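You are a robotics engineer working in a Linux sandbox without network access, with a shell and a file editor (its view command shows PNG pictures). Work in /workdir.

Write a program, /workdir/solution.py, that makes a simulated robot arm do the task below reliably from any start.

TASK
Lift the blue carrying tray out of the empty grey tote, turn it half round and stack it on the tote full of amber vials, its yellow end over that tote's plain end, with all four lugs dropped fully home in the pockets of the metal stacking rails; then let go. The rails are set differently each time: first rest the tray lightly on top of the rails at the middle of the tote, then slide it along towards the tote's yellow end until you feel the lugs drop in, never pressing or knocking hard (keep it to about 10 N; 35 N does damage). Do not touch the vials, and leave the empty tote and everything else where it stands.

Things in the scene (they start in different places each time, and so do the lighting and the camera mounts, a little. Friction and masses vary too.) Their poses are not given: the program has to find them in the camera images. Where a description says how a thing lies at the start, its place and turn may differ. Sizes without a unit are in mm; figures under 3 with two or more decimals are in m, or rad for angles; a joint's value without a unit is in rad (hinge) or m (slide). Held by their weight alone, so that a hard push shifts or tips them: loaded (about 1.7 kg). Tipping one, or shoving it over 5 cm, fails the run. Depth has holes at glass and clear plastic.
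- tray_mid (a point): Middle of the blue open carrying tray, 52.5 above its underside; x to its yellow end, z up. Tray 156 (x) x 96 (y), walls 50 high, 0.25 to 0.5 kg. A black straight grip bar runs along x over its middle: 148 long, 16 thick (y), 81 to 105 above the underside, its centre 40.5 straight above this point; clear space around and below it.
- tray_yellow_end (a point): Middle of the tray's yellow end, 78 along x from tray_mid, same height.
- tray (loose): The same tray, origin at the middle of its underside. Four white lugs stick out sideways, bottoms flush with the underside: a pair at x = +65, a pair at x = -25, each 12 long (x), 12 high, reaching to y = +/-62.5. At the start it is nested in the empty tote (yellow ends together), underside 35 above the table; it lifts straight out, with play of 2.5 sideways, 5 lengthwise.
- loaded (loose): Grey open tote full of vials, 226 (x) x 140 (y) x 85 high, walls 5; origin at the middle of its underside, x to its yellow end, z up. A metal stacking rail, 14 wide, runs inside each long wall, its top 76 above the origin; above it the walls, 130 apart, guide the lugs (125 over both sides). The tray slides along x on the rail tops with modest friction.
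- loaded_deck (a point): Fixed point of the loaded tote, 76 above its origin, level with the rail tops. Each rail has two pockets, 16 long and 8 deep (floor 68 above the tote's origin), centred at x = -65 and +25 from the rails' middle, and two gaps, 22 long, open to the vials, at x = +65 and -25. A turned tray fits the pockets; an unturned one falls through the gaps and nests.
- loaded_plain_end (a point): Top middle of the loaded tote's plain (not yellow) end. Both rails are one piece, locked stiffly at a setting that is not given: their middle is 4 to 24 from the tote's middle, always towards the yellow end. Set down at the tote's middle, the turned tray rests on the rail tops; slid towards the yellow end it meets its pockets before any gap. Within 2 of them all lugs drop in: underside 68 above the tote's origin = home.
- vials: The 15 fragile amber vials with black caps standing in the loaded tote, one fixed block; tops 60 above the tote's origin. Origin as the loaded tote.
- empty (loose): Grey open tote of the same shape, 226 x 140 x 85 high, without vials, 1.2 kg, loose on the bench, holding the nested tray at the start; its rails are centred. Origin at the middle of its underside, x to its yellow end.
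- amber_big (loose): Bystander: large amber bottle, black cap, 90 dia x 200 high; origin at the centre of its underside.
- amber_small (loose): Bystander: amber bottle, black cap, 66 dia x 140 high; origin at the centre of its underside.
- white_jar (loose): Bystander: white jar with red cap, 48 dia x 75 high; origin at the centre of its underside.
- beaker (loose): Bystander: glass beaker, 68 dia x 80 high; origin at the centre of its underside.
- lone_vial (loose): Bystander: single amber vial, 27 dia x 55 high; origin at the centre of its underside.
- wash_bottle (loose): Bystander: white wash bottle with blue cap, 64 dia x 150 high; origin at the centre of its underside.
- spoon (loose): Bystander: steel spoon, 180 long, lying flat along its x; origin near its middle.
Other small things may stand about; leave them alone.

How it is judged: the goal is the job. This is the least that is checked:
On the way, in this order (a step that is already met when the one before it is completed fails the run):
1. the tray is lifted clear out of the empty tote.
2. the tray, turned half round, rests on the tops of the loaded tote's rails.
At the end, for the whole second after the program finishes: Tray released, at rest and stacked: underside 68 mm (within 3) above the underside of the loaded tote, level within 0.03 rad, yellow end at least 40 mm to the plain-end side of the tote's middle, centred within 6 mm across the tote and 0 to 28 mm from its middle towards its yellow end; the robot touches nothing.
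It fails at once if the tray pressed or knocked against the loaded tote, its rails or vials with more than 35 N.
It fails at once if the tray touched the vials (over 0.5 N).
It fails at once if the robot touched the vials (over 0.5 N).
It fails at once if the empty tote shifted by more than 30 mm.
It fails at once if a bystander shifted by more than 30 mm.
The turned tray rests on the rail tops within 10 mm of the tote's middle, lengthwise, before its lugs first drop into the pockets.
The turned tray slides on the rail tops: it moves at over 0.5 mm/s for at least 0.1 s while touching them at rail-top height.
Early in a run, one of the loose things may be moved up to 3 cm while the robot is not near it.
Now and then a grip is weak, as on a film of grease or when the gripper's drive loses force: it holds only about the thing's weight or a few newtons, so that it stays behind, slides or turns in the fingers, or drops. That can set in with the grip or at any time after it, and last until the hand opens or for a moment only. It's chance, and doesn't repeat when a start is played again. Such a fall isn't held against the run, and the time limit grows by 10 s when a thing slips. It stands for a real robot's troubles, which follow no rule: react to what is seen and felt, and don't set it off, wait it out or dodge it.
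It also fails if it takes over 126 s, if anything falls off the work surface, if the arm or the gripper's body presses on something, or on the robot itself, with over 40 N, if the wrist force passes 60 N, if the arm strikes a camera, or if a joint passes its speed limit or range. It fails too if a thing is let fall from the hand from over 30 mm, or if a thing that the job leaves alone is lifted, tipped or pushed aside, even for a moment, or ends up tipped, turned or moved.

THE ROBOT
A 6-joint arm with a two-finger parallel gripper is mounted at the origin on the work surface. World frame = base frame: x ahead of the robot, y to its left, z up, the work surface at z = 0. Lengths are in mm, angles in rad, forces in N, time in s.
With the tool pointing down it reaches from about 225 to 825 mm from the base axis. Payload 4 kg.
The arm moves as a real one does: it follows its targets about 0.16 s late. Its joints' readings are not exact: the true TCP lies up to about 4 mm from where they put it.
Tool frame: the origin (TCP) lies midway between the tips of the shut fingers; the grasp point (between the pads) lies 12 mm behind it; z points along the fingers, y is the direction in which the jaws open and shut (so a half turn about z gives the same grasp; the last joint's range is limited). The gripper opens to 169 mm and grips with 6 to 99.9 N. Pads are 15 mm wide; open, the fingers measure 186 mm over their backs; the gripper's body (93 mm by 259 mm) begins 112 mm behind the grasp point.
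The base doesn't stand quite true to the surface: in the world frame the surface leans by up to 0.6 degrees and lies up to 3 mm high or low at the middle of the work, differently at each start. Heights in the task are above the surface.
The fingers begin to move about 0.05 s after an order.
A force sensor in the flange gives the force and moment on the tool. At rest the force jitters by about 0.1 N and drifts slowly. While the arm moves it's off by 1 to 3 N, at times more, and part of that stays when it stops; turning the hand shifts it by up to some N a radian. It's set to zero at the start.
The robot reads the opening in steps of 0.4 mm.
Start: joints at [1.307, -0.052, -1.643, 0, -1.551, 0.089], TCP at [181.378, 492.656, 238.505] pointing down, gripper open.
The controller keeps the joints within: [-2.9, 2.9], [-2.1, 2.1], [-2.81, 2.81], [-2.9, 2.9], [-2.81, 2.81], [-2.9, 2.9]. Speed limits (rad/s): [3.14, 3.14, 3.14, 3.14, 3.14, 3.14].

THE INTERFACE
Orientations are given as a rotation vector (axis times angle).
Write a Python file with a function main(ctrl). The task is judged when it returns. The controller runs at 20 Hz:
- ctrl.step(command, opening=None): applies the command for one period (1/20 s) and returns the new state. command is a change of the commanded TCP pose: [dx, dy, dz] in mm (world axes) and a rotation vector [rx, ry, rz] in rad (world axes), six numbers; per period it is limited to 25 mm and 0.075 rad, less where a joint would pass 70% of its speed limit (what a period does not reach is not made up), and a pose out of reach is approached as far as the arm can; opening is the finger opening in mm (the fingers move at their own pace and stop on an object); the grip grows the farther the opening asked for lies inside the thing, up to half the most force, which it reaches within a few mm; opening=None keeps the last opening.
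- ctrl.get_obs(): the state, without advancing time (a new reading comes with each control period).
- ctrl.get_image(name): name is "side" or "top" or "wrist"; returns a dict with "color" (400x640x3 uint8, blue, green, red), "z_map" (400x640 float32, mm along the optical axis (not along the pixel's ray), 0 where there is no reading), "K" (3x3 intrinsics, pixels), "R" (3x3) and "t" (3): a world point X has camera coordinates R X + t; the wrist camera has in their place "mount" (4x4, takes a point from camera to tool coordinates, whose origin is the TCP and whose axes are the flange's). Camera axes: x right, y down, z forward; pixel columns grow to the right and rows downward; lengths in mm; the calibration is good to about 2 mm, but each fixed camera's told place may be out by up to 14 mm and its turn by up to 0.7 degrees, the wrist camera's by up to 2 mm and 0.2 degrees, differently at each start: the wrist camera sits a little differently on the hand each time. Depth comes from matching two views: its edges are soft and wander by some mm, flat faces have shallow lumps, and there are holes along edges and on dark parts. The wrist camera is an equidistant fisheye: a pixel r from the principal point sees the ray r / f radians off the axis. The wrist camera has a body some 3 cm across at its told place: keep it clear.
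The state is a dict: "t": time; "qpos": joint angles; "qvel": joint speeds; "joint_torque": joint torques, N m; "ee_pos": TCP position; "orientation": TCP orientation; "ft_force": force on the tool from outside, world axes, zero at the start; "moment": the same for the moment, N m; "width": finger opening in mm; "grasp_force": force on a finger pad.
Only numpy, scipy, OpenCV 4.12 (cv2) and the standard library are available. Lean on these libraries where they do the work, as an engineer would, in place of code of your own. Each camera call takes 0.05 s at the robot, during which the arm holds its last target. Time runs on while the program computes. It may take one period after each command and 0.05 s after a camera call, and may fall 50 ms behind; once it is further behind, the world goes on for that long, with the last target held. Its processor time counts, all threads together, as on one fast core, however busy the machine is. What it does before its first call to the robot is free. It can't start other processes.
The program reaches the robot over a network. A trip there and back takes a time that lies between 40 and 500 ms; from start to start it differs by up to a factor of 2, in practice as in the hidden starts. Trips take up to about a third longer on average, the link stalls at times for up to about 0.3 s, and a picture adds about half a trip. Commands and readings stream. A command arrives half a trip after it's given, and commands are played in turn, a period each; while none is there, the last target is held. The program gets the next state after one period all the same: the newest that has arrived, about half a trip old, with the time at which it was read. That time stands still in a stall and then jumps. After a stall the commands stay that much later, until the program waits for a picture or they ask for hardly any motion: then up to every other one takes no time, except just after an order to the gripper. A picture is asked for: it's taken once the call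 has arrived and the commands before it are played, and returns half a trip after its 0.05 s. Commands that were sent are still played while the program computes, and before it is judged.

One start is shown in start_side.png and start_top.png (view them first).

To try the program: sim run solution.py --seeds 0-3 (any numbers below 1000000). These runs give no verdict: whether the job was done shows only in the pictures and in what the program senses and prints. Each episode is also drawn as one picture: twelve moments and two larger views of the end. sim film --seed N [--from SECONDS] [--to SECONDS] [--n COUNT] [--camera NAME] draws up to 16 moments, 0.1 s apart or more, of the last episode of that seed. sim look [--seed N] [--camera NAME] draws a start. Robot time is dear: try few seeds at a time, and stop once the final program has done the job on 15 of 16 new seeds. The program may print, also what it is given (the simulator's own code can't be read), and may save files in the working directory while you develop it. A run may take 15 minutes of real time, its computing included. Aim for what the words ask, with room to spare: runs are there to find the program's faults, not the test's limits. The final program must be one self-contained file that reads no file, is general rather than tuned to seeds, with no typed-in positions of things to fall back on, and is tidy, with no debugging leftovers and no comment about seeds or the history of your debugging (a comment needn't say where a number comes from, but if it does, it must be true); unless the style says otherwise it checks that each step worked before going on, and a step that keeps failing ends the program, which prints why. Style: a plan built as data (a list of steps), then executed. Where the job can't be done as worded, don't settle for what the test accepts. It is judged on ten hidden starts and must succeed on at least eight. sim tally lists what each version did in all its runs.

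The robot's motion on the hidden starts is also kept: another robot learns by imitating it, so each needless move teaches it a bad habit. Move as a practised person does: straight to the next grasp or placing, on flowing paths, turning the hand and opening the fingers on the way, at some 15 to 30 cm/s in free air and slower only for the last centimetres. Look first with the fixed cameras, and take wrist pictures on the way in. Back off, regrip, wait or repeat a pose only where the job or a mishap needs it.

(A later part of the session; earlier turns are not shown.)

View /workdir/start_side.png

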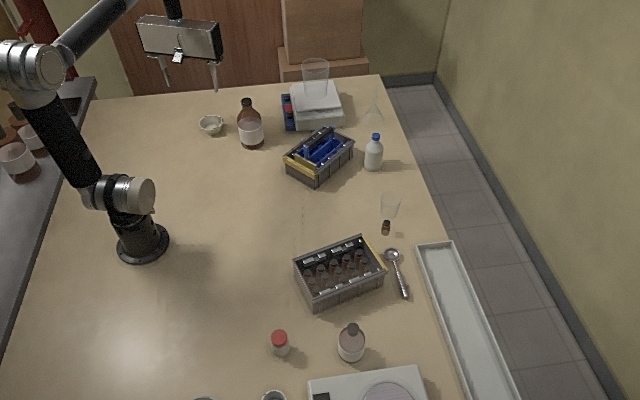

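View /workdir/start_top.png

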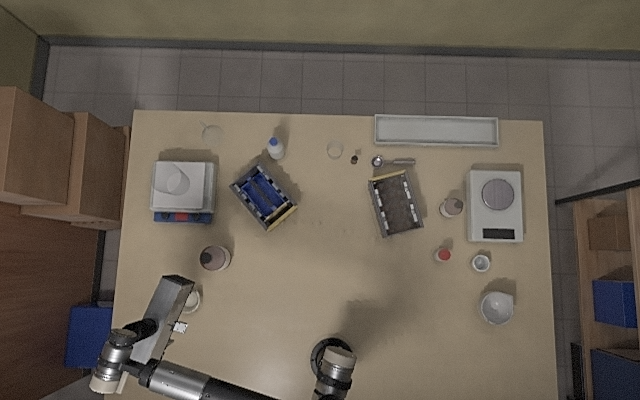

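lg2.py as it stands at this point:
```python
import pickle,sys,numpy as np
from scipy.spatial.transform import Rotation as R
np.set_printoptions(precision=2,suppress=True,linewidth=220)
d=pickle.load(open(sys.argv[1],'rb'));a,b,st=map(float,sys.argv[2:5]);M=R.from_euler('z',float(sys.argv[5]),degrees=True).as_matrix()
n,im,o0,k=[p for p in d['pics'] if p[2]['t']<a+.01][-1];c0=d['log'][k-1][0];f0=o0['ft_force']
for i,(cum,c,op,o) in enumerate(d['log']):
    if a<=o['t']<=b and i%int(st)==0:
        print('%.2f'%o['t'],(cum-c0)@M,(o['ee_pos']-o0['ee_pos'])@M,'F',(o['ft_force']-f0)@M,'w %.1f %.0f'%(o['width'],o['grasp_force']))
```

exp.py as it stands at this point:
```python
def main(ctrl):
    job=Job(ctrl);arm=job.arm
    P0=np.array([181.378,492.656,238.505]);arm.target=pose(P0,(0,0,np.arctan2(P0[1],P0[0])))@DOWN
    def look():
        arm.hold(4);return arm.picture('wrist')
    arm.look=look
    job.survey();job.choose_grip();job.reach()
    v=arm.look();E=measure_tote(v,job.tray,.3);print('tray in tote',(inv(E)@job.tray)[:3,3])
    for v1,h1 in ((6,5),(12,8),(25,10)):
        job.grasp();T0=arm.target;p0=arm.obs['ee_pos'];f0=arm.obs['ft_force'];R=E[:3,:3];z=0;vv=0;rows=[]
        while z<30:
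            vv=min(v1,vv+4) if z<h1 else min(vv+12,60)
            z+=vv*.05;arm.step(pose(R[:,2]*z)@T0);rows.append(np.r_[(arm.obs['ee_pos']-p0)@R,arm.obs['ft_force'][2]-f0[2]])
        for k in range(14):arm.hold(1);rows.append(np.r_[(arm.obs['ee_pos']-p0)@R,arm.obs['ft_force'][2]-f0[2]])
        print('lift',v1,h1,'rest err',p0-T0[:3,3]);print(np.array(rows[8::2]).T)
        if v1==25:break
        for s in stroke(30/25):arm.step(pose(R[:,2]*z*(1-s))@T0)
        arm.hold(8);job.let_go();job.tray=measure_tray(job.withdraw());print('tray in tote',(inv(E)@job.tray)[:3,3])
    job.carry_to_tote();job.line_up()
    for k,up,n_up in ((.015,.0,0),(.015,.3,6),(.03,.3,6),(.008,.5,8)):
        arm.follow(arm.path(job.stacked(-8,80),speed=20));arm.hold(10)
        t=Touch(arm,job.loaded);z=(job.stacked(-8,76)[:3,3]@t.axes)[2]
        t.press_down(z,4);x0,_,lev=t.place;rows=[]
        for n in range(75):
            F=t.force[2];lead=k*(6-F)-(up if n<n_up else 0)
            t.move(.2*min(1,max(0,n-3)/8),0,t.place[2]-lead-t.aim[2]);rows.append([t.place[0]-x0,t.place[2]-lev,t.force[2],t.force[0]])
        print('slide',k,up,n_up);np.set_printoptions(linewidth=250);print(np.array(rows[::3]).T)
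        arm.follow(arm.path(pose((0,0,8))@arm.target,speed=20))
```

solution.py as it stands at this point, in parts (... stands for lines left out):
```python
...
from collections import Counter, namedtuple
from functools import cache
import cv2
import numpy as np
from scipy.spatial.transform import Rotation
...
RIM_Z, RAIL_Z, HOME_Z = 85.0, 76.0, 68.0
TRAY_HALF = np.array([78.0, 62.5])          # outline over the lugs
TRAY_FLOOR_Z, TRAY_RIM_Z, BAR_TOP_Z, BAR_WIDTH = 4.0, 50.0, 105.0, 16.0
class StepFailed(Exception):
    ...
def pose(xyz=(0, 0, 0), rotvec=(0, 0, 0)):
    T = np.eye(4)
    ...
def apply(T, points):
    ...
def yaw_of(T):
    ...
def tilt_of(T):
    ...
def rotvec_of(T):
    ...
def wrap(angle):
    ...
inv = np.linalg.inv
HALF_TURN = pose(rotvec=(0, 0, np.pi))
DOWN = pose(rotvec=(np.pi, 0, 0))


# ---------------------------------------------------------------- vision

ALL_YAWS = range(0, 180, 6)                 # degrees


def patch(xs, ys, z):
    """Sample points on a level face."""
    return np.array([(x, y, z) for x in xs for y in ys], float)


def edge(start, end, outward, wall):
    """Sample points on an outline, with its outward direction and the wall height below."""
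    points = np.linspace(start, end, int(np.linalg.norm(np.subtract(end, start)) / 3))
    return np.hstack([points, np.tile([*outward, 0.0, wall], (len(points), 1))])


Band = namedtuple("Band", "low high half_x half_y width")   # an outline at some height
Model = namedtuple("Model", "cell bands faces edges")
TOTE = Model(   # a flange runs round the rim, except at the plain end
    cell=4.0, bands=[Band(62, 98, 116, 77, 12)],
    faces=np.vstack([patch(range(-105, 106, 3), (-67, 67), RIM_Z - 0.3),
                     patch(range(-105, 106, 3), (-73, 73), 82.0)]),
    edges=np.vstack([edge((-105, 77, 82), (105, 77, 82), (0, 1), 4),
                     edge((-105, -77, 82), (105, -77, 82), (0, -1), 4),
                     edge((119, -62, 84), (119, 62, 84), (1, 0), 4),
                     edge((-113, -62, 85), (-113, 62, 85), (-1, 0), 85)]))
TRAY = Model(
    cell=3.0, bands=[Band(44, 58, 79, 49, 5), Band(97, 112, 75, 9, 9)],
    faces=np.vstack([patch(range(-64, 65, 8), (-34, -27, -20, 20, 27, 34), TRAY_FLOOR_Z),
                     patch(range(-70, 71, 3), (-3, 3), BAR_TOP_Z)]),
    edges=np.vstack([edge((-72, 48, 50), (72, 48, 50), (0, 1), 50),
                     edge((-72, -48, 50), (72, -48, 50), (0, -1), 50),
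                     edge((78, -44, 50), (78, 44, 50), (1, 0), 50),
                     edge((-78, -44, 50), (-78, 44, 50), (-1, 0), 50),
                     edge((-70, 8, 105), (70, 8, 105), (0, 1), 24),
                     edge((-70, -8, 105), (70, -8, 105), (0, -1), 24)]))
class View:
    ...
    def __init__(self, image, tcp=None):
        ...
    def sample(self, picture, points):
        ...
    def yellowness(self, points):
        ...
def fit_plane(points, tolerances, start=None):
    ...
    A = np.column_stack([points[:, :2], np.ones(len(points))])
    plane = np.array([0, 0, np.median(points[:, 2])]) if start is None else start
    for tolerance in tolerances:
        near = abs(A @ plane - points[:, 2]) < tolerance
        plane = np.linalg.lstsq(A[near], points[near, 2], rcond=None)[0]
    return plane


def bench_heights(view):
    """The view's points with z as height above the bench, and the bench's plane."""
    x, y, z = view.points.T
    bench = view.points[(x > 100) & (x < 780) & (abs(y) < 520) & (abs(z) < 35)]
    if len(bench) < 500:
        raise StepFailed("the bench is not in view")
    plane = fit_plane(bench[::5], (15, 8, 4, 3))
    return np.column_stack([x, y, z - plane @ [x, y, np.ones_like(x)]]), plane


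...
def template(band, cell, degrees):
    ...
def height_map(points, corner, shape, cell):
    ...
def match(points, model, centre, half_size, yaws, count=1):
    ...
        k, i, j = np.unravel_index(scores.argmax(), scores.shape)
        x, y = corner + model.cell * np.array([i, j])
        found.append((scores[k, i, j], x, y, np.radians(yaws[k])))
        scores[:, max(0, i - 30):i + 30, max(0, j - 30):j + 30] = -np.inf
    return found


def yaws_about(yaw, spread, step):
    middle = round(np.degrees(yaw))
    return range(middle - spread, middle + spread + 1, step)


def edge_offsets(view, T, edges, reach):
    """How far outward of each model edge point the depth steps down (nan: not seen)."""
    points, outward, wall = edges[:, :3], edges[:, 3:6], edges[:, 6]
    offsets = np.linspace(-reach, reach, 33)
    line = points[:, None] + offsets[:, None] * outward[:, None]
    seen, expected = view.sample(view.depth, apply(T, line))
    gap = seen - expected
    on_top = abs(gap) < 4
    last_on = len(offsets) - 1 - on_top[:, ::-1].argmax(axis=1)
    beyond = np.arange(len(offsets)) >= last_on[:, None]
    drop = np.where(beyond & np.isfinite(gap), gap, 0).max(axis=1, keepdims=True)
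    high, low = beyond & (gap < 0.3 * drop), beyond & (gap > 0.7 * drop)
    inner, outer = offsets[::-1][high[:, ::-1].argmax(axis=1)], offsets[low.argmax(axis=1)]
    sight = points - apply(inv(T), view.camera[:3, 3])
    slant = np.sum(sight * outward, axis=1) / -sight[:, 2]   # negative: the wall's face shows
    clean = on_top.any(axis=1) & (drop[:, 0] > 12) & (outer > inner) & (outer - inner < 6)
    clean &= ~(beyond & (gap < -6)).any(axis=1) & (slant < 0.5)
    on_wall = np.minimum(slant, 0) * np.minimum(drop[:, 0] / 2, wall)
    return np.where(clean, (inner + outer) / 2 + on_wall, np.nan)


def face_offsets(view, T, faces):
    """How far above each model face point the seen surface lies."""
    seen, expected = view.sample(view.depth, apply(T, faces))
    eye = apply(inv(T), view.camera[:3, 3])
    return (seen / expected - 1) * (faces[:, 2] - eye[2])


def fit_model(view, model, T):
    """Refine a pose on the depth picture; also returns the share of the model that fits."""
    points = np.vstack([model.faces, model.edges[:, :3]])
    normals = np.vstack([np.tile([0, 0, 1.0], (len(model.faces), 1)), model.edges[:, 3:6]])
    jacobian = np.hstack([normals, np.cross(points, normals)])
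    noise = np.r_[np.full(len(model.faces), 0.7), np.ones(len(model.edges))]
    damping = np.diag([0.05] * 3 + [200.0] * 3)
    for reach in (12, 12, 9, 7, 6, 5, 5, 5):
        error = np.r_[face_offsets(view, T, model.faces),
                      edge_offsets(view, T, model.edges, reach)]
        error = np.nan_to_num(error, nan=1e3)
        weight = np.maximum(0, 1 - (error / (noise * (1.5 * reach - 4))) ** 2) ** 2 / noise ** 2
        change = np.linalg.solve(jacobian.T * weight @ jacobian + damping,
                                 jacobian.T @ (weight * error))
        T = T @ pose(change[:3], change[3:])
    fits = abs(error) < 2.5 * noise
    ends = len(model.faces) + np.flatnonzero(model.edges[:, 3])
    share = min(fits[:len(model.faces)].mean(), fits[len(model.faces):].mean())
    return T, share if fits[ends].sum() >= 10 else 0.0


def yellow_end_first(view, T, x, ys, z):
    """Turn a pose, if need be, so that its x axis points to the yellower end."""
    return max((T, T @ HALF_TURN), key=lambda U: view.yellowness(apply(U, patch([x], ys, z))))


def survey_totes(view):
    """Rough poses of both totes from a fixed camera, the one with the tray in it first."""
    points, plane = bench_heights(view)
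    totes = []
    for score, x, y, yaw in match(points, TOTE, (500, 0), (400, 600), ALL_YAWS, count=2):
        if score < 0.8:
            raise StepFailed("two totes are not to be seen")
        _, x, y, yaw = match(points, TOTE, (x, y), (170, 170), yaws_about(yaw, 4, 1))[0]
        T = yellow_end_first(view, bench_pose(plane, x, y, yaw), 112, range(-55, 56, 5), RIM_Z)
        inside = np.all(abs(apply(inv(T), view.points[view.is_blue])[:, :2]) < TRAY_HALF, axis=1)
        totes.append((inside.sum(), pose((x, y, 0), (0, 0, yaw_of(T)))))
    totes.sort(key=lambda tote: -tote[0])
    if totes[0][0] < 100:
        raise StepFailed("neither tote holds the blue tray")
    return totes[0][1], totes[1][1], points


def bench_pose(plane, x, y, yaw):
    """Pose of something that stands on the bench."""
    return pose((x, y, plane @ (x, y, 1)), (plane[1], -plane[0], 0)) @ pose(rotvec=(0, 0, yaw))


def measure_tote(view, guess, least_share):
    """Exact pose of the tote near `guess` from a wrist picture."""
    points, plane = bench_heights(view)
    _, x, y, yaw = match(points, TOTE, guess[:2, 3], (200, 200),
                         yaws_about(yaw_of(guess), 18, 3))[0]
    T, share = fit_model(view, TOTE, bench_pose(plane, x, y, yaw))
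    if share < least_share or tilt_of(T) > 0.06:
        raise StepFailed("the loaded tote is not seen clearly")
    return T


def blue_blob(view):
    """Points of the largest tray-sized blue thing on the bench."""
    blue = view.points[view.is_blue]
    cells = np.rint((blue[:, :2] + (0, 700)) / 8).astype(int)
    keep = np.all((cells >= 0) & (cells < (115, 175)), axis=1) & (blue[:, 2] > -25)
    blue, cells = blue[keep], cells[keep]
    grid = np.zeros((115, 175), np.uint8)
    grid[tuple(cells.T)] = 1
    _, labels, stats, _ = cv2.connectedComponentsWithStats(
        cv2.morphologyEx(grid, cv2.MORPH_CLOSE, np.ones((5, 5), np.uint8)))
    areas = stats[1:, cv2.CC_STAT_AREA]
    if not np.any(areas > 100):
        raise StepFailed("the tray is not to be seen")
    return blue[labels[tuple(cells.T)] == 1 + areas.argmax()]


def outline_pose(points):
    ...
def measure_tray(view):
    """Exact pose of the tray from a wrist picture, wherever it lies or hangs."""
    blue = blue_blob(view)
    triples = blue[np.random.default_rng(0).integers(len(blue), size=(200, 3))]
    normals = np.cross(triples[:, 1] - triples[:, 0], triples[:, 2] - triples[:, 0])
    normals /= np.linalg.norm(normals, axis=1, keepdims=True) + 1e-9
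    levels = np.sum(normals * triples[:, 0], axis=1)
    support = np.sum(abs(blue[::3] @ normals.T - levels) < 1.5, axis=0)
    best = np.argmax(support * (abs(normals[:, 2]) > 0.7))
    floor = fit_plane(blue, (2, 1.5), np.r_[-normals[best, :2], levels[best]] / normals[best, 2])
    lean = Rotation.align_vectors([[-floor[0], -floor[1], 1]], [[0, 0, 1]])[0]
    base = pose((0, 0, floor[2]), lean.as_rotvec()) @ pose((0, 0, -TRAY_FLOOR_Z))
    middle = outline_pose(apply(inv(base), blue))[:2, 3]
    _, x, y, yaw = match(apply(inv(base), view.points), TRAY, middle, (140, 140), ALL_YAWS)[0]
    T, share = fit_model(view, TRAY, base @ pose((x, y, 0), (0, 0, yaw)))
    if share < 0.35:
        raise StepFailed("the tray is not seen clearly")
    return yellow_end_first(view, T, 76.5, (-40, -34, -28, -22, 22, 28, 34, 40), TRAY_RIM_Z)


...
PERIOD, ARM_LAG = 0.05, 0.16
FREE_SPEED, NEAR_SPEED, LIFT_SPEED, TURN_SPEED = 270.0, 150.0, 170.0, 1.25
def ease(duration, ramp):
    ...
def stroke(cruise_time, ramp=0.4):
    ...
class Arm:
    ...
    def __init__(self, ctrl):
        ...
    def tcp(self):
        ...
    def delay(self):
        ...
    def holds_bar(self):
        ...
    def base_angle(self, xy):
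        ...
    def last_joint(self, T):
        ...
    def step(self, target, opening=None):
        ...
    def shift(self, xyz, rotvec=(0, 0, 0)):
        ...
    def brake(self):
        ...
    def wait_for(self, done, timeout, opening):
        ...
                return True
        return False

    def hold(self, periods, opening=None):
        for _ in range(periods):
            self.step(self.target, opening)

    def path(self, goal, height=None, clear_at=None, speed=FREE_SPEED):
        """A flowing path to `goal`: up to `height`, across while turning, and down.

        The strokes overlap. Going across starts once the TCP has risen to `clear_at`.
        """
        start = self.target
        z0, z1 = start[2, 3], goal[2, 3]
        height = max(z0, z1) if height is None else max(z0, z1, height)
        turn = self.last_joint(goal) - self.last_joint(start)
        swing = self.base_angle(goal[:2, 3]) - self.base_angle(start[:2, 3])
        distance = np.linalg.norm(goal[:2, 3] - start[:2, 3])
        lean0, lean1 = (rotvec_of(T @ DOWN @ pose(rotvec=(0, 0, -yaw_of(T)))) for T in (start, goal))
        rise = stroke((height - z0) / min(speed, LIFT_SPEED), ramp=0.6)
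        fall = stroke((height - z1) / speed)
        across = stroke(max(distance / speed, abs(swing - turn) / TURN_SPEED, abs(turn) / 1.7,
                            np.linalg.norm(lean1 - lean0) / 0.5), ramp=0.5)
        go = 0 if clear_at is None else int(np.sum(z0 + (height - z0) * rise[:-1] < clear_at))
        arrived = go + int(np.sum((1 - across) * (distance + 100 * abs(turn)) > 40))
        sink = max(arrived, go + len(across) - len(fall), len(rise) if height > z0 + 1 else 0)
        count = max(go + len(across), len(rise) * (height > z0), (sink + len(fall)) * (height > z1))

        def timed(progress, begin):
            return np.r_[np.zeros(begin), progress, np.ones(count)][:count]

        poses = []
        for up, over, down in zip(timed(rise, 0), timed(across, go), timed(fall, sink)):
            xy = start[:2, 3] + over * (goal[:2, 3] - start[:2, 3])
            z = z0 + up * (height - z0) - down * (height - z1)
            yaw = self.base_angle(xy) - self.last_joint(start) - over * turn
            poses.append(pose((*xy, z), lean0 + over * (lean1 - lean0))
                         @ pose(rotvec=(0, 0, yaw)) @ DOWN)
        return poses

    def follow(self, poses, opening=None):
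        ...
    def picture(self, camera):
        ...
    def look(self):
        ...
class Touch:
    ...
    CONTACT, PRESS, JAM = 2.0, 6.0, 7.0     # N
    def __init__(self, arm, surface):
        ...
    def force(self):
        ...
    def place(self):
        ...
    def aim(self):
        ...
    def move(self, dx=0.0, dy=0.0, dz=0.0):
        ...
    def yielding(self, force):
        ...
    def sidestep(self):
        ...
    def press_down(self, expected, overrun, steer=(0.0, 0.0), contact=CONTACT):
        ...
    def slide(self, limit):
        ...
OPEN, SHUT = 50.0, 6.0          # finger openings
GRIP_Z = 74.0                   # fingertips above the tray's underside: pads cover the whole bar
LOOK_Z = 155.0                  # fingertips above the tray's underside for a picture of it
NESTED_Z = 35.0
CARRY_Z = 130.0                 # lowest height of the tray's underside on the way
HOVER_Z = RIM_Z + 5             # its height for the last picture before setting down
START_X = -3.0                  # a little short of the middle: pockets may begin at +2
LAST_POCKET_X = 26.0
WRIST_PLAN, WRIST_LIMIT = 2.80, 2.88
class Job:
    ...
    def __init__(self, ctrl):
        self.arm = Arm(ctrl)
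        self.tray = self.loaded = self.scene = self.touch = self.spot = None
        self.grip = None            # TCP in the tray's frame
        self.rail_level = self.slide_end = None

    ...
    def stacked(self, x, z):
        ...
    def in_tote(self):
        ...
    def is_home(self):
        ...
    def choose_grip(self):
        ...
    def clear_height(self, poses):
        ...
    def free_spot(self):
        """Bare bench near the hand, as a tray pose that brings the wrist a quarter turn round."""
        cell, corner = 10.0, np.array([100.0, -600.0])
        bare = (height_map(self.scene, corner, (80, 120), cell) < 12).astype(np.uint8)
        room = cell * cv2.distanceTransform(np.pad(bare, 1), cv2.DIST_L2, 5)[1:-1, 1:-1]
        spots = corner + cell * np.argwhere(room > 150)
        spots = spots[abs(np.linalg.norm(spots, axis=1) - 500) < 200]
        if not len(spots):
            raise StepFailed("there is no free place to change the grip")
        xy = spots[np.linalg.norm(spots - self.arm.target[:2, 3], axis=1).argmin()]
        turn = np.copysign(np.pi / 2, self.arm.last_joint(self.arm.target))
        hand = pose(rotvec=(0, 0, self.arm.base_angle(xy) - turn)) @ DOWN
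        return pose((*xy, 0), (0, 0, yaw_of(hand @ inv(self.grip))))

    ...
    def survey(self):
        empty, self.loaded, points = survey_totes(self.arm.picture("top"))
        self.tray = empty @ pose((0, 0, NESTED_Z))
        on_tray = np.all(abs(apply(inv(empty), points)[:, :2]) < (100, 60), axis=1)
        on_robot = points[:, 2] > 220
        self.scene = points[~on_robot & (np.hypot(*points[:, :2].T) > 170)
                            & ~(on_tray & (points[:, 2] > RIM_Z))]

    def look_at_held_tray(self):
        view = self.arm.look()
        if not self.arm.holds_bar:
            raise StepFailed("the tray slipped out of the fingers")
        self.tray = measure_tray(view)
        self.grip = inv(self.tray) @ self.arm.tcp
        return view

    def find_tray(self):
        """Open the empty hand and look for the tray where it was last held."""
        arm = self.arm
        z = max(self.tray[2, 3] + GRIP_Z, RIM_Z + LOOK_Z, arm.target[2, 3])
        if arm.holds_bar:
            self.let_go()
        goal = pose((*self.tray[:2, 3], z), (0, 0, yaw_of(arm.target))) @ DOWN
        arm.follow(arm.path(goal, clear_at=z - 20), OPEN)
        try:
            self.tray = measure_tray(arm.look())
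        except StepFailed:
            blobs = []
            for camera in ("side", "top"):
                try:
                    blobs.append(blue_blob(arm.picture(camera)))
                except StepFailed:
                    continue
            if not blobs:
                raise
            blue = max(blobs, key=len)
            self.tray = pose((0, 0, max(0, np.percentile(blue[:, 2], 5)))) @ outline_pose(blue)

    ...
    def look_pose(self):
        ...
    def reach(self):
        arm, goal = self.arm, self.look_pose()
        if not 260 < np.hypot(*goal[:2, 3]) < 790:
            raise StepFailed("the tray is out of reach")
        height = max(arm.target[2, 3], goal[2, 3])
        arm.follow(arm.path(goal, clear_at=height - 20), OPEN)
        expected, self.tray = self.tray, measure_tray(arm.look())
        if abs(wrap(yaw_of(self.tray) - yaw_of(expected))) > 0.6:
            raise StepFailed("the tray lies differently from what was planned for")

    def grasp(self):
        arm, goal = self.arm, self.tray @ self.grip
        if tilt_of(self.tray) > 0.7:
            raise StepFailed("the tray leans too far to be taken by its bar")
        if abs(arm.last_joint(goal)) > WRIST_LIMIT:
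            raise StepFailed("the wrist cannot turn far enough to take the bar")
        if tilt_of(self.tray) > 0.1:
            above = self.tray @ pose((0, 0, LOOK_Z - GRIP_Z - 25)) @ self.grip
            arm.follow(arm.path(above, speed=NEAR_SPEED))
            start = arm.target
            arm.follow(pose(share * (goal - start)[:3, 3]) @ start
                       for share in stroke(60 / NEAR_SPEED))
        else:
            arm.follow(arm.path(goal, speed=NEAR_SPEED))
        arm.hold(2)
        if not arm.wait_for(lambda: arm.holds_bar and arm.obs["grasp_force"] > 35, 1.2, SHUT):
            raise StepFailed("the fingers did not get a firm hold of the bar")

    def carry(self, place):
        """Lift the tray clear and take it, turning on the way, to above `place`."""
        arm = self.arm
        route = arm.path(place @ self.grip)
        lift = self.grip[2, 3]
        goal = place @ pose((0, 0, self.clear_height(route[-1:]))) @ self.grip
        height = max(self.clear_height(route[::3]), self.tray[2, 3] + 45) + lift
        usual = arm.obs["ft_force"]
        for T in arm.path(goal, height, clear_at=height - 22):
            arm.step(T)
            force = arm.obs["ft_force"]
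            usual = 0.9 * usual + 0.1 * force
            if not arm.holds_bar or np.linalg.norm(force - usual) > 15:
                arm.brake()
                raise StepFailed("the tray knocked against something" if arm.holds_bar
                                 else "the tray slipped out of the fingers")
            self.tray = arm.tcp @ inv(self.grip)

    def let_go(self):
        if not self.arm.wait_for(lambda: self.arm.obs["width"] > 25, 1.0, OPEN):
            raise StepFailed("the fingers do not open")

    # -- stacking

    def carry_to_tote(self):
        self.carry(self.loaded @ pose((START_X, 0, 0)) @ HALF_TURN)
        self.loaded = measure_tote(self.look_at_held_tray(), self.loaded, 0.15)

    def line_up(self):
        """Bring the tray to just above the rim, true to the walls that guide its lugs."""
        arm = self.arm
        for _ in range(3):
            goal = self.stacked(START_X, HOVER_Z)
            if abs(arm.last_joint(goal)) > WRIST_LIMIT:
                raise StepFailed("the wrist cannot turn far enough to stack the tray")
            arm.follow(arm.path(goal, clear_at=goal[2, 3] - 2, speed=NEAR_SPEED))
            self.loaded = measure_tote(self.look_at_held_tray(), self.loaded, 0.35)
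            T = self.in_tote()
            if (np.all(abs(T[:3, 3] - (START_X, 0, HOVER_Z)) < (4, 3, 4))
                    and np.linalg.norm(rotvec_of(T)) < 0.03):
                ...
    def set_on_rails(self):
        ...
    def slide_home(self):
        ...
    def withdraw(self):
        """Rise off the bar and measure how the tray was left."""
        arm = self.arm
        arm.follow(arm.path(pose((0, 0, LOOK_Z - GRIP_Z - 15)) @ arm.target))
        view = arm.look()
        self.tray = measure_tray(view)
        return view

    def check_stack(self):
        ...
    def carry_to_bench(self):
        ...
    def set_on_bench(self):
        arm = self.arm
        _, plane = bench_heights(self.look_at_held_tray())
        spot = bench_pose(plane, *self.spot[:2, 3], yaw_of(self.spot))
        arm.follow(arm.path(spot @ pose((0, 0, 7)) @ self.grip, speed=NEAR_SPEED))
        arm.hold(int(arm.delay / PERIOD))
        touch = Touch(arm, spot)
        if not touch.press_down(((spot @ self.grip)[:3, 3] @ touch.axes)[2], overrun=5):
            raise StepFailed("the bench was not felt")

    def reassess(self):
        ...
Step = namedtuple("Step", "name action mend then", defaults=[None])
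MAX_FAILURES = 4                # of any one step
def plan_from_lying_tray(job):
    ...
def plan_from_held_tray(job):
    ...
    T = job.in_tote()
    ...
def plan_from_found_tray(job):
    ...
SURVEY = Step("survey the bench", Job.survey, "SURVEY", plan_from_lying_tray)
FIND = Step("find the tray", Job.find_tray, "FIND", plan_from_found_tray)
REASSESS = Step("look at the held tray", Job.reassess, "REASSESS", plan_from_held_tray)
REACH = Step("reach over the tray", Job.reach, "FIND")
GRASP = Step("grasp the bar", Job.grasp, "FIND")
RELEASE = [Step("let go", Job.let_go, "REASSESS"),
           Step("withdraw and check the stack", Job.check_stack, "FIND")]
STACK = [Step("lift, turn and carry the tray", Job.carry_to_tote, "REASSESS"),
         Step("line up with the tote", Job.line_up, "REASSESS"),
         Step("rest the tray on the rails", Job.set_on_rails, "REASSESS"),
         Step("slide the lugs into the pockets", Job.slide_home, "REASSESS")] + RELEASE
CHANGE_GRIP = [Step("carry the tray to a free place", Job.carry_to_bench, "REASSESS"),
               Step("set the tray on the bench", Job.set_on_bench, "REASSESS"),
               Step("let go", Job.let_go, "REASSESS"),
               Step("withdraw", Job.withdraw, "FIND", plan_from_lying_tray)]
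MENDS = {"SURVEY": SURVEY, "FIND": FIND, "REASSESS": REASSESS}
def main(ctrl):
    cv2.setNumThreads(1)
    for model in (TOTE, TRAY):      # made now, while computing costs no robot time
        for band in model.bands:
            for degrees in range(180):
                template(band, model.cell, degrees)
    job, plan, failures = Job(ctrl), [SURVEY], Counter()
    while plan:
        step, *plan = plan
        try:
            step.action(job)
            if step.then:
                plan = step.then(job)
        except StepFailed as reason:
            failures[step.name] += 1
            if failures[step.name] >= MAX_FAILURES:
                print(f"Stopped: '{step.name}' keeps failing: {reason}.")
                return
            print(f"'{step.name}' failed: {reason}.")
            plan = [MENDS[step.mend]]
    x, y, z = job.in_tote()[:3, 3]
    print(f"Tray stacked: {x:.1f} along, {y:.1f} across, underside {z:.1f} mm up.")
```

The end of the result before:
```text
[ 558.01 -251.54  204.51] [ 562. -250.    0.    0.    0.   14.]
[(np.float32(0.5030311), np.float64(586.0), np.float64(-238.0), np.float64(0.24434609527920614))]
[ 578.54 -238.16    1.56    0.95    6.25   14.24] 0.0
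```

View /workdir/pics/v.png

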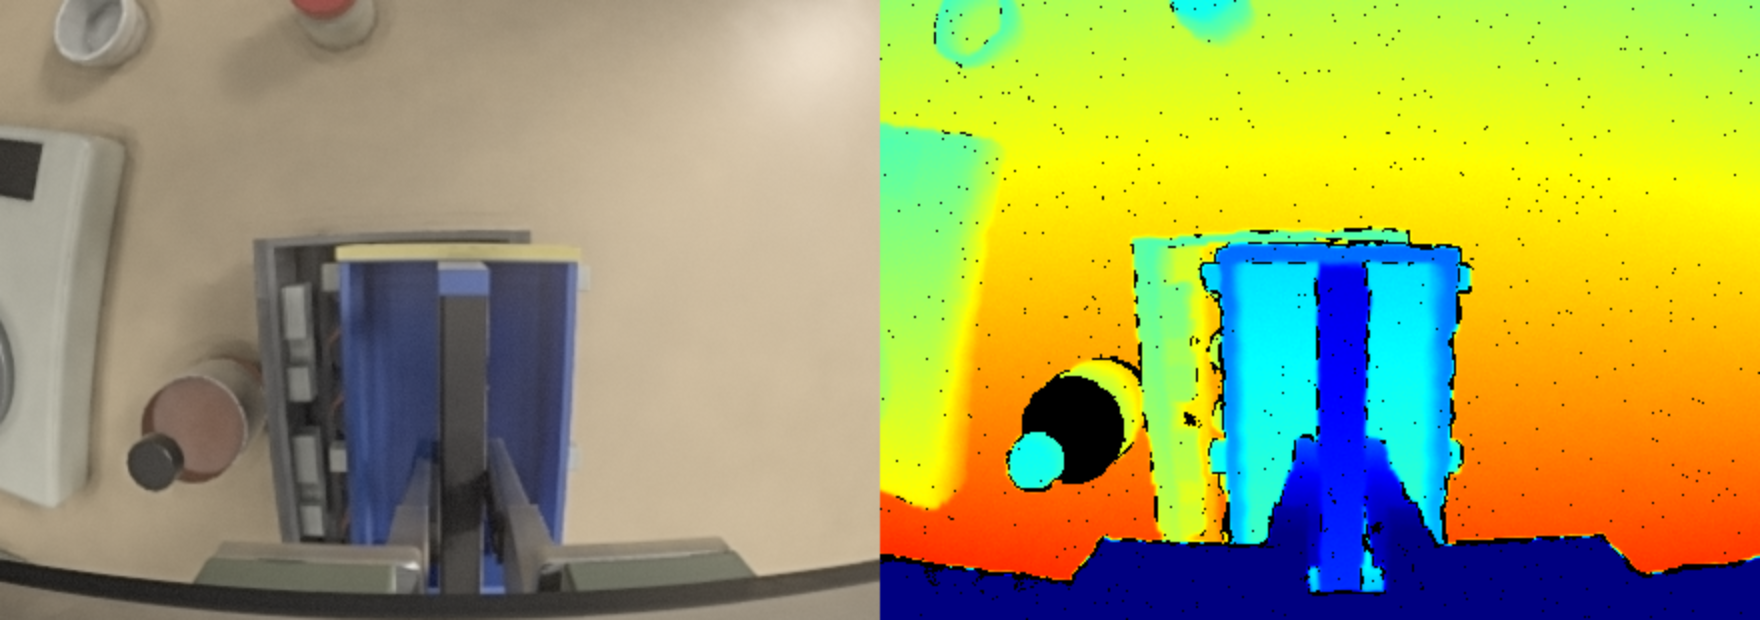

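```bash
cd /workdir; cat > ed.py <<'E'
class Ed:
    def __init__(s,f): s.f=f;s.s=open(f).read()
    def rep(s,a,b):
        assert s.s.count(a)==1,(s.s.count(a),a)
        s.s=s.s.replace(a,b)
    def between(s,a,b,new):
        i=s.s.index(a);j=s.s.index(b,i) if b else len(s.s);s.s=s.s[:i]+new+s.s[j:]
    def save(s): open(s.f,'w').write(s.s)
E
cat > mk.sh <<'E'
cat part_vision.py part_arm.py part_job.py > solution.py; cat solution.py trace.py harness.py > dev.py
E
python - <<'E'
from ed import Ed
e=Ed('part_vision.py')
e.rep('"low high half_x half_y width")','"z half_x half_y width")')
e.rep('"cell bands faces edges"','"bands faces edges upright"')
e.rep("cell=4.0, bands=[Band(62, 98, 116, 77, 12)],","bands=[Band(83, 116, 77, 12)], upright=True,")
e.rep("cell=3.0, bands=[Band(44, 58, 79, 49, 5), Band(97, 112, 75, 9, 9)],","bands=[Band(49, 79, 49, 5), Band(105, 75, 9, 9)], upright=False,")
e.rep("ALL_YAWS = range(0, 180, 6)                 # degrees\n","ALL_YAWS = range(0, 180, 6)                 # degrees\nCELL = 3.5                                  # grid for matching outlines\n")
e.between("@cache","def yaws_about",'''@cache
def template(band, degrees):
    """Filter that answers to the band's outline with empty space round it."""
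    n = int(np.hypot(band.half_x + 14, band.half_y + 14) / CELL)
    gx, gy = np.mgrid[-n:n + 1, -n:n + 1] * CELL
    cos, sin = np.cos(np.radians(degrees)), np.sin(np.radians(degrees))
    outside = np.maximum(abs(gx * cos + gy * sin) - band.half_x,
                         abs(gy * cos - gx * sin) - band.half_y)
    on, ring = (outside < 0) & (outside > -band.width), (outside > 2) & (outside < 14)
    return (on / on.sum() - 0.6 * ring / ring.sum()).astype(np.float32)


def match(view, model, ground, half_size, yaws, count=1):
    """Best matches of the model standing on the xy plane of `ground`, as (score, pose).

    Each band's level is mapped as filled (+1), seen through (-1) or hidden (0).
    """
    nx, ny = (np.array(half_size) / CELL).astype(int)
    gx, gy = np.mgrid[-nx:nx + 1, -ny:ny + 1] * CELL
    tolerance = 5.0 if view.fisheye else 18.0
    scores = np.zeros((len(yaws), *gx.shape), np.float32)
    for band in model.bands:
        above = face_offsets(view, ground, np.dstack([gx, gy, np.full_like(gx, band.z)]))
        level = (abs(above) < tolerance).astype(np.float32) - (above < -2 * tolerance)
        for score, degrees in zip(scores, yaws):
            score += cv2.filter2D(level, -1, template(band, degrees % 180),
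                                  borderType=cv2.BORDER_CONSTANT)
    found = []
    for _ in range(count):
        k, i, j = np.unravel_index(scores.argmax(), scores.shape)
        place = pose((gx[i, j], gy[i, j], 0), (0, 0, np.radians(yaws[k])))
        found.append((scores[k, i, j], ground @ place))
        scores[:, np.hypot(gx - gx[i, j], gy - gy[i, j]) < 140] = -np.inf
    return found


''')
e.between("def yaws_about","def edge_offsets","")
e.rep("(faces[:, 2] - eye[2])","(faces[..., 2] - eye[2])")
e.rep("    damping = np.diag([0.05] * 3 + [200.0] * 3)\n","    leaning = 1e9 if model.upright else 200.0\n    damping = np.diag([0.05, 0.05, 0.05, leaning, leaning, 200.0])\n")
e.between("def bench_heights","@cache",'''def bench_under(view, T):
    """The pose on the bench's surface that lies straight under `T`, with the same yaw."""
    x, y, z = view.points.T
    bench = view.points[(x > 100) & (x < 780) & (abs(y) < 520) & (abs(z) < 35)]
    if len(bench) < 500:
        raise StepFailed("the bench is not in view")
    a, b, c = fit_plane(bench[::5], (15, 8, 4, 3))
    x, y = T[:2, 3]
    return pose((x, y, a * x + b * y + c), (b, -a, 0)) @ pose(rotvec=(0, 0, yaw_of(T)))


''')
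e.between("def survey_totes","def blue_blob",'''def survey_totes(view):
    """Rough poses of both totes, the one with the tray first, and the points of the scene.

    Heights count from the bench, which takes out the fixed camera's error in height.
    """
    bench, totes = bench_under(view, pose((500, 0, 0))), []
    for score, T in match(view, TOTE, bench, (400, 600), ALL_YAWS, count=2):
        if score < 0.75:
            raise StepFailed("two totes are not to be seen")
        _, T = match(view, TOTE, T, (170, 170), range(-4, 5))[0]
        T = yellow_end_first(view, T, 112, range(-55, 56, 5), RIM_Z)
        inside = np.all(abs(apply(inv(T), view.points[view.is_blue])[:, :2]) < TRAY_HALF, axis=1)
        totes.append((inside.sum(), pose((*T[:2, 3], 0), (0, 0, yaw_of(T)))))
    totes.sort(key=lambda tote: -tote[0])
    if totes[0][0] < 100:
        raise StepFailed("neither tote holds the blue tray")
    heights = apply(inv(bench), view.points)[:, 2]
    return totes[0][1], totes[1][1], np.column_stack([view.points[:, :2], heights])


def measure_tote(view, guess, least_share):
    """Exact pose of the tote near `guess` from a wrist picture."""
    _, T = match(view, TOTE, bench_under(view, guess), (200, 160), range(-18, 19, 3))[0]
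    T, share = fit_model(view, TOTE, T)
    if share < least_share:
        raise StepFailed("the tote is not seen clearly")
    return T


''')
e.between("    middle = outline_pose","    if share < 0.35",'''    middle = outline_pose(apply(inv(base), blue))[:3, 3]
    _, T = match(view, TRAY, base @ pose(middle), (140, 140), ALL_YAWS)[0]
    T, share = fit_model(view, TRAY, T)
''')
e.save()
e=Ed('part_job.py')
e.rep("template(band, model.cell, degrees)","template(band, degrees)")
e.rep('''        bare = (height_map(self.scene, corner, (80, 120), cell) < 12).astype(np.uint8)
''','''        index = np.rint((self.scene[:, :2] - corner) / cell).astype(int)
        inside = np.all((index >= 0) & (index < (80, 120)), axis=1)
        height = np.full((80, 120), np.nan)
        np.fmax.at(height, tuple(index[inside].T), self.scene[inside, 2])
        bare = (abs(height) < 12).astype(np.uint8)
''')
e.rep('''        _, plane = bench_heights(self.look_at_held_tray())
        spot = bench_pose(plane, *self.spot[:2, 3], yaw_of(self.spot))
''','''        spot = bench_under(self.look_at_held_tray(), self.spot)
''')
e.rep("        self.carry(self.loaded @ pose((START_X, 0, 0)) @ HALF_TURN)\n",
'''        """Stop a little off the middle, so that the camera sees the tote's end past the tray."""
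        camera_side = np.sign(self.grip[0, 0])
        self.carry(self.loaded @ HALF_TURN @ pose((-30 * camera_side, 0, 0)))
''')
e.save()
E
sh mk.sh; cat > t4.py <<'E'
import pickle,sys,glob,time
import solution as S
from solution import *
cv2.setNumThreads(1)
np.set_printoptions(precision=2,suppress=True,linewidth=200)
def s(T): return np.r_[T[:3,3],np.degrees(Rotation.from_matrix(T[:3,:3]).as_euler('xyz'))]
m0=S.match;f0=S.fit_model;L=[]
def m(*a,**k):
    r=m0(*a,**({'count':3} if k else {}));L.append([round(float(x[0]),2) for x in r]);return r[:2]
def f(v,mo,T):
    r=f0(v,mo,T);L.append((s(inv(r[0])@T)[[0,1,5]].round(0).tolist(),round(float(r[1]),2)));return r
S.match=m;S.fit_model=f
for fn in sorted(glob.glob('data/s_*')):
    L.clear();t=time.process_time();e,l,_=survey_totes(View(pickle.load(open(fn,'rb'))['top']));print(s(e)[[0,1,5]],s(l)[[0,1,5]],L,time.process_time()-t)
for fn in sorted(glob.glob('data/r_*')):
    d=pickle.load(open(fn,'rb'));e,l,_=survey_totes(View(d['pics'][0][1]))
    for n,im,o,k in d['pics'][1:]:
        v=View(im,pose(o['ee_pos'],o['orientation']));g=min((e,l),key=lambda T:np.linalg.norm(T[:2,3]-o['ee_pos'][:2]));L.clear();t=time.process_time()
        T=measure_tote(v,g,0);U=measure_tray(v);print(s(T),s(inv(T)@U),L,round(time.process_time()-t,2))
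E
python t4.py
```

```text
[528. 112. 116.] [ 510.49 -280.      3.  ] [[0.99, 0.9, 0.52], [1.0], [0.96]] 0.583478165
[ 587.5  -178.49  128.  ] [590.99 150.49 -14.  ] [[1.03, 0.96, 0.46], [1.07], [1.0]] 0.500466853
[427.43 320.73  75.  ] [ 559.48 -248.49   15.  ] [[0.96, 0.95, 0.34], [0.98], [1.02]] 0.484439195
[ 496.5  -66.5 -144. ] [474.42 280.16 -18.  ] [[0.96, 0.92, 0.48], [0.97], [0.91]] 0.4799245029999999
[ 437.    314.98 -150.  ] [ 559.86 -227.51   -8.  ] [[0.99, 0.96, 0.49], [0.97], [1.02]] 0.4671151789999999
[ 615.33 -214.58   74.  ] [451.  297.5 -15. ] [[0.97, 0.94, 0.52], [1.04], [1.04]] 0.4590708489999997
[ 578.35 -180.39    0.49   -0.38   -0.31  128.08] [ 1.49  0.14 34.91 -0.08 -0.07  0.23] [[0.85], ([-1.0, -1.0, -0.0], 0.68), [1.58], ([-2.0, -0.0, -2.0], 0.65)] 0.32
[588.74 161.01   3.03   0.39   0.04 -14.28] [   4.49  -10.35  127.1     0.46    0.06 -179.67] [[0.76], ([5.0, -3.0, 0.0], 0.51), [1.34], ([-1.0, 0.0, 2.0], 0.61)] 0.18
[588.89 160.5    3.1    0.42   0.04 -14.26] [ -3.31   1.61  90.2    0.13   0.03 179.93] [[0.98], ([4.0, 1.0, 0.0], 0.76), [1.29], ([1.0, 1.0, 2.0], 0.63)] 0.16
[588.8  160.89   3.95   0.43   0.05 -14.44] [ 18.02  -1.16  67.88   0.05  -0.02 179.87] [[0.97], ([5.0, 1.0, 0.0], 0.67), [1.62], ([-1.0, -0.0, 3.0], 0.74)] 0.16
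[ 487.71  -67.76    3.7    -0.42    0.34 -143.02] [ 1.81  0.92 34.82  0.   -0.02  0.34] [[0.87], ([3.0, 1.0, 2.0], 0.68), [1.7], ([-0.0, 1.0, -1.0], 0.67)] 0.32
[461.68 264.12   5.53   0.49   0.22 -16.54] [  2.06  23.9  124.92   0.47   0.18 178.6 ] [[0.73], ([4.0, 2.0, 2.0], 0.5), [1.45], ([1.0, -1.0, -0.0], 0.62)] 0.18
[461.73 266.05   6.05   0.58   0.23 -16.63] [  -2.44   -1.3    89.59    0.15   -0.07 -179.93] [[0.95], ([4.0, -0.0, 2.0], 0.75), [1.46], ([-1.0, -1.0, -1.0], 0.63)] 0.16
[462.04 265.32   6.58   0.52   0.25 -16.73] [   4.3     0.35   68.04   -0.28    0.06 -179.78] [[1.01], ([0.0, 0.0, -1.0], 0.67), [1.58], ([-3.0, 1.0, -1.0], 0.72)] 0.16
[432.84 301.16   3.28   0.5   -0.04  74.33] [-0.31 -0.12 34.88 -0.26  0.01 -0.08] [[0.86], ([4.0, -0.0, 1.0], 0.63), [1.69], ([0.0, 2.0, -2.0], 0.65)] 0.32
[433.1  299.59   3.7    0.53   0.02  74.03] [-0.21 -0.12 34.99 -0.31 -0.09  0.03] [[0.84], ([1.0, 0.0, 1.0], 0.63), [1.61], ([-0.0, 3.0, -2.0], 0.65)] 0.19
[432.74 300.12   4.     0.53   0.03  74.15] [-0.74  2.25 34.98 -0.08  0.03  0.09] [[0.99], ([5.0, 0.0, 1.0], 0.68), [1.62], ([-1.0, 2.0, -2.0], 0.66)] 0.16
[429.32 299.58   4.06   0.54   0.06  74.22] [ 0.21  1.16 34.93 -0.    0.08  0.12] [[1.01], ([2.0, 0.0, 1.0], 0.68), [1.61], ([-1.0, -1.0, -2.0], 0.68)] 0.16
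[ 594.34 -278.86    1.74    0.37    0.42   15.29] [-28.77  35.2  127.72   0.24   0.26 178.44] [[0.48], ([6.0, -0.0, -0.0], 0.4), [1.32], ([0.0, 1.0, -2.0], 0.6)] 0.17
```

```bash
cd /workdir; python - <<'E'
from ed import Ed
e=Ed('part_arm.py')
e.rep('''    def path(self, goal, height=None, clear_at=None, speed=FREE_SPEED):''','''    def path(self, goal, height=None, clear_at=None, speed=FREE_SPEED, start=None):''')
e.rep("        start = self.target\n        z0","        start = self.target if start is None else start\n        z0")
e.save()
e=Ed('part_job.py')
e.rep("self.tray = self.loaded = self.scene","self.tray = self.empty = self.loaded = self.scene")
e.rep('''        empty, self.loaded, points = survey_totes(self.arm.picture("top"))
        self.tray = empty @ pose((0, 0, NESTED_Z))
        on_tray = np.all(abs(apply(inv(empty), points)''','''        self.empty, self.loaded, points = survey_totes(self.arm.picture("top"))
        self.tray = self.empty @ pose((0, 0, NESTED_Z))
        on_tray = np.all(abs(apply(inv(self.empty), points)''')
e.rep('''    def look_at_held_tray(self):''','''    def is_nested(self, slack):
        x, y, z = (inv(self.empty) @ self.tray)[:3, 3]
        return np.hypot(x, y) < slack and abs(z - NESTED_Z) < 12

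    def look_at_lying_tray(self):
        view = self.arm.look()
        self.tray = measure_tray(view)
        if self.is_nested(slack=70):
            self.empty = measure_tote(view, self.empty, 0.25)
        return view

    def look_at_held_tray(self):''')
e.rep("            self.tray = measure_tray(arm.look())\n","            self.look_at_lying_tray()\n")
e.rep("        expected, self.tray = self.tray, measure_tray(arm.look())\n","        expected = self.tray\n        self.look_at_lying_tray()\n")
e.rep('''        view = arm.look()
        self.tray = measure_tray(view)
        return view

    def check''','''        return self.look_at_lying_tray()

    def check''')
e.rep('''        arm.hold(2)
        if not''','''        arm.hold(2)
        self.unloaded = arm.obs["ft_force"][2]
        if not''')
e.rep("        self.rail_level = self.slide_end = None","        self.unloaded = None        # vertical force reading without the tray\n        self.rail_level = self.slide_end = None")
e.between("    def carry(self, place)","    def let_go",'''    def carry(self, place):
        """Lift the tray clear and take it, turning on the way, to above `place`.

        The hand swerves by some mm as its joints reverse, and a lug that is 5 mm off its gap
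        hooks under the rail. So the first centimetre is slow, and centres a nested tray.
        """
        arm, start = self.arm, self.arm.target
        centring = (self.empty - self.tray)[:3, 3] * (1, 1, 0) * self.is_nested(slack=10)
        creep = pose(centring + (0, 0, 12)) @ start
        route = arm.path(place @ self.grip)
        goal = place @ pose((0, 0, self.clear_height(route[-1:]))) @ self.grip
        height = max(self.clear_height(route[::3]), self.tray[2, 3] + 45) + self.grip[2, 3]
        poses = [creep] * 16 + arm.path(goal, height, clear_at=height - 22, start=creep)
        for i, (up, over) in enumerate(zip(ease(1.2, 0.2), np.r_[ease(0.6, 0.2), np.ones(15)])):
            poses[i] = pose((over - 1) * centring + (0, 0, 12 * (up - 1))) @ poses[i]
        usual = arm.obs["ft_force"][:2]
        for T in poses:
            arm.step(T)
            force = arm.obs["ft_force"]
            usual = 0.9 * usual + 0.1 * force[:2]
            if not arm.holds_bar:
                arm.brake()
                raise StepFailed("the tray slipped out of the fingers")
            if np.linalg.norm(force[:2] - usual) > 12:
                arm.brake()
                raise StepFailed("the tray knocked against something")
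            if self.unloaded - force[2] > 11 and arm.tcp[2, 3] < start[2, 3] + 45:
                arm.brake()
                arm.follow(arm.path(creep, speed=40))
                arm.follow(arm.path(start, speed=20))
                self.let_go()
                raise StepFailed("the tray was caught and has been put back")
            self.tray = arm.tcp @ inv(self.grip)

''')
e.save()
E
sh mk.sh
python - <<'E'
s=open('/workdir/exp.py').read()
i=s.index("    v=arm.look();E=");j=s.index("    job.carry_to_tote()")
open('/workdir/exp.py','w').write(s[:i]+"    job.grasp()\n"+s[j:].replace("t=Touch","print('rest err',arm.obs['ee_pos']-arm.target[:3,3]);t=Touch"))
E
(sed '/^def main/,$d' solution.py; cat exp.py harness.py) > probe3.py; sim run probe3.py --seeds 1;  python lg2.py data/r_69616.pkl 4.6 7.2 2 74
```

```text
seed 1: ran (51.68 s, 0.41 s of it while the program computed)
  peaks (forces smoothed over 0.04 s; joint_speed as a share of its limit): {'wrist_N': 7.75, 'joint_speed': 0.3}
  printed:
    rest err [-0.02 -0.02  0.05]
    slide 0.015 0.0 0
    [[ 0.   -0.   -0.   -0.    0.    0.   -0.   -0.01 -0.    0.1   0.33  0.86  1.24  1.91  2.53  3.13  3.49  4.19  4.92  5.49  5.99  6.72  7.15  7.88  8.48]
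     [-0.01 -0.02 -0.04 -0.04 -0.04 -0.05 -0.06 -0.1  -0.1  -0.11 -0.1  -0.1  -0.1  -0.1  -0.11 -0.11 -0.11 -0.11 -0.1  -0.11 -0.1  -0.1  -0.11 -0.1  -0.1 ]
     [ 2.59  4.04  5.1   5.89  5.64  6.64  7.65 11.08 10.84 11.37 11.83 11.64 11.33 11.33 11.12 11.76 10.93 11.15 11.24 11.07 11.02 10.71 10.82 10.73 11.16]
     [-0.63 -0.87 -0.63 -0.61 -0.18 -0.24 -0.45 -0.42 -1.1  -1.73 -2.68 -2.5  -2.73 -2.78 -2.62 -2.74 -2.71 -2.78 -3.06 -3.16 -2.73 -3.27 -3.19 -2.64 -2.9 ]]
    rest err [0.02 0.04 0.09]
    slide 0.015 0.3 6
    [[-0.   -0.01 -0.01 -0.   -0.   -0.   -0.01 -0.01 -0.02 -0.01  0.33  0.76  1.23  1.92  2.55  3.14  3.81  4.24  5.01  5.57  6.21  6.8   7.4   7.97  8.57]
     [-0.01 -0.02 -0.03 -0.04 -0.04 -0.04 -0.07 -0.09 -0.08 -0.09 -0.09 -0.09 -0.09 -0.09 -0.09 -0.09 -0.09 -0.09 -0.09 -0.09 -0.09 -0.09 -0.09 -0.09 -0.08]
     [ 2.69  4.09  5.02  5.99  5.84  6.01  9.16  9.97  9.6  10.75 10.54 10.43 10.3  10.4  10.1  10.06 10.1  10.38 10.37 10.01 10.28 10.23 10.17 10.33 10.34]
     [-0.26 -0.47 -0.23 -0.24 -0.12 -0.12  0.19 -0.48 -0.99 -1.93 -2.09 -2.35 -2.62 -3.   -2.46 -2.9  -2.53 -2.5  -2.54 -3.2  -2.89 -2.99 -3.1  -3.   -3.27]]
    rest err [0.01 0.01 0.05]
    slide 0.03 0.3 6
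    [[-0.   -0.   -0.01 -0.01 -0.   -0.   -0.01 -0.02 -0.02 -0.01  0.35  0.9   1.38  2.03  2.53  3.09  3.86  4.42  4.98  5.42  6.18  6.65  7.34  7.91  8.64]
     [-0.01 -0.03 -0.04 -0.04 -0.04 -0.04 -0.08 -0.09 -0.09 -0.09 -0.09 -0.09 -0.09 -0.09 -0.09 -0.09 -0.09 -0.09 -0.09 -0.09 -0.09 -0.09 -0.09 -0.09 -0.09]
     [ 2.5   3.82  5.06  5.58  5.57  5.34  8.86 10.19 10.29 10.72 10.06  9.85  9.83  9.97  9.66  9.71  9.76  9.61  9.25  9.59  9.93 10.06 10.06  9.67  9.64]
     [-0.26 -0.41 -0.59 -0.24 -0.29 -0.1  -0.33 -0.56 -0.59 -2.25 -2.13 -2.19 -2.07 -2.2  -2.49 -2.43 -2.26 -2.32 -2.65 -2.1  -2.25 -2.12 -2.3  -2.51 -3.04]]
    rest err [0.01 0.01 0.08]
    slide 0.008 0.5 8
    [[-0.   -0.   -0.   -0.   -0.   -0.01 -0.01 -0.01  0.06  0.74  1.3   1.97  2.29  2.94  3.33  4.23  4.79  5.33  5.99  6.63  7.12  7.53  8.42  9.02  9.62]
     [-0.01 -0.02 -0.03 -0.04 -0.04 -0.04 -0.07 -0.07 -0.07 -0.07 -0.07 -0.07 -0.08 -0.07 -0.08 -0.07 -0.07 -0.07 -0.07 -0.08 -0.07 -0.07 -0.07 -0.07 -0.07]
     [ 2.82  3.64  5.12  5.37  5.26  5.41  7.87  8.14  9.31  8.87  8.88  8.72  9.    9.13  8.95  9.07  8.93  9.09  8.91  9.21  9.17  9.11  9.14  9.11  9.33]
     [ 0.1   0.01 -0.19  0.05 -0.27  0.14 -0.15 -0.22 -2.04 -2.23 -1.9  -2.01 -2.08 -2.56 -2.44 -2.3  -2.39 -2.21 -1.84 -1.82 -2.09 -2.08 -2.16 -2.03 -2.1 ]]
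    saved /workdir/data/r_69616.pkl
seed 1 drawn, picture: /workdir/pics/film_15_1.png
1 run
4.66 [-17.83 -11.44 -77.85] [-18.13 -12.24 -77.47] F [-1.53 -1.72  0.1 ] w 49.6 0
4.76 [-17.83 -11.44 -77.85] [-17.97 -12.26 -77.87] F [-1.14 -1.61  0.42] w 32.4 0
4.84 [-17.83 -11.44 -77.85] [-17.21 -13.29 -77.93] F [ 0.1  -1.22  2.07] w 15.5 50
4.96 [-17.82 -11.42 -77.64] [-17.24 -13.42 -77.93] F [-1.35 -1.42  1.73] w 15.5 50
5.04 [-17.73 -11.29 -76.65] [-17.24 -13.42 -77.93] F [-1.2  -1.56  1.93] w 15.5 50
5.13 [-17.63 -11.13 -75.45] [-17.24 -13.42 -77.93] F [-0.55 -2.26  1.81] w 15.5 50
5.24 [-17.53 -10.97 -74.25] [-17.37 -13.32 -77.94] F [-0.15 -1.89  2.2 ] w 15.5 50
5.36 [-17.45 -10.84 -73.05] [-17.67 -13.05 -77.94] F [ 0.05 -2.27  2.33] w 15.5 50
5.44 [-17.43 -10.82 -71.85] [-17.79 -12.99 -77.93] F [ 0.6  -3.52  2.09] w 15.5 50
5.55 [-17.43 -10.82 -70.65] [-18.86 -13.   -77.93] F [ 0.88 -3.32  1.54] w 15.5 50
5.65 [-17.43 -10.82 -69.45] [-19.83 -12.96 -77.91] F [ 1.14 -3.95  0.12] w 15.5 50
5.73 [-17.43 -10.82 -67.87] [-20.26 -12.63 -77.67] F [ 0.4  -4.18 -2.42] w 15.5 50
5.84 [-17.43 -10.82 -64.03] [-20.76 -11.77 -77.06] F [-0.98 -3.89 -4.71] w 15.5 50
5.95 [-17.43 -10.82 -56.66] [-20.25 -11.63 -75.13] F [-1.04 -2.89 -5.09] w 15.5 50
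6.04 [-17.43 -10.82 -46.11] [-19.53 -11.7  -73.15] F [-1.4  -3.14 -4.42] w 15.5 50
6.16 [-17.43 -10.82 -32.94] [-18.89 -11.74 -70.92] F [-1.02 -2.6  -4.95] w 15.5 50
6.24 [-17.43 -10.82 -18.91] [-18.64 -11.76 -69.27] F [-1.   -2.03 -4.69] w 15.5 50
6.36 [-17.48 -10.84  -5.74] [-18.5  -11.78 -65.1 ] F [-0.78 -2.06 -5.58] w 15.5 50
6.45 [-18.91 -11.74   4.6 ] [-18.41 -11.83 -59.03] F [-1.   -2.43 -5.56] w 15.5 50
6.53 [-23.87 -14.84  10.99] [-18.3  -11.9  -51.19] F [-0.69 -1.88 -5.42] w 15.5 50
6.66 [-33.18 -20.66  13.62] [-18.07 -11.98 -35.95] F [-1.53 -1.35 -4.99] w 15.5 50
6.72 [-46.01 -28.68  14.  ] [-17.93 -12.01 -28.03] F [-2.14 -1.5  -4.43] w 15.5 50
6.84 [-60.23 -37.57  14.  ] [-17.8  -11.54 -11.32] F [-0.71 -0.98 -5.05] w 15.5 50
6.94 [-74.49 -46.49  14.  ] [-17.55 -10.93  -0.14] F [ 1.45  1.37 -3.33] w 15.5 50
7.04 [-88.76 -55.4   14.  ] [-21.25 -13.58   7.58] F [ 0.13 -0.68 -3.86] w 15.5 50
7.13 [-103.03  -64.32   14.  ] [-28.24 -18.02  11.7 ] F [ 0.09  0.78 -3.7 ] w 15.5 50
```

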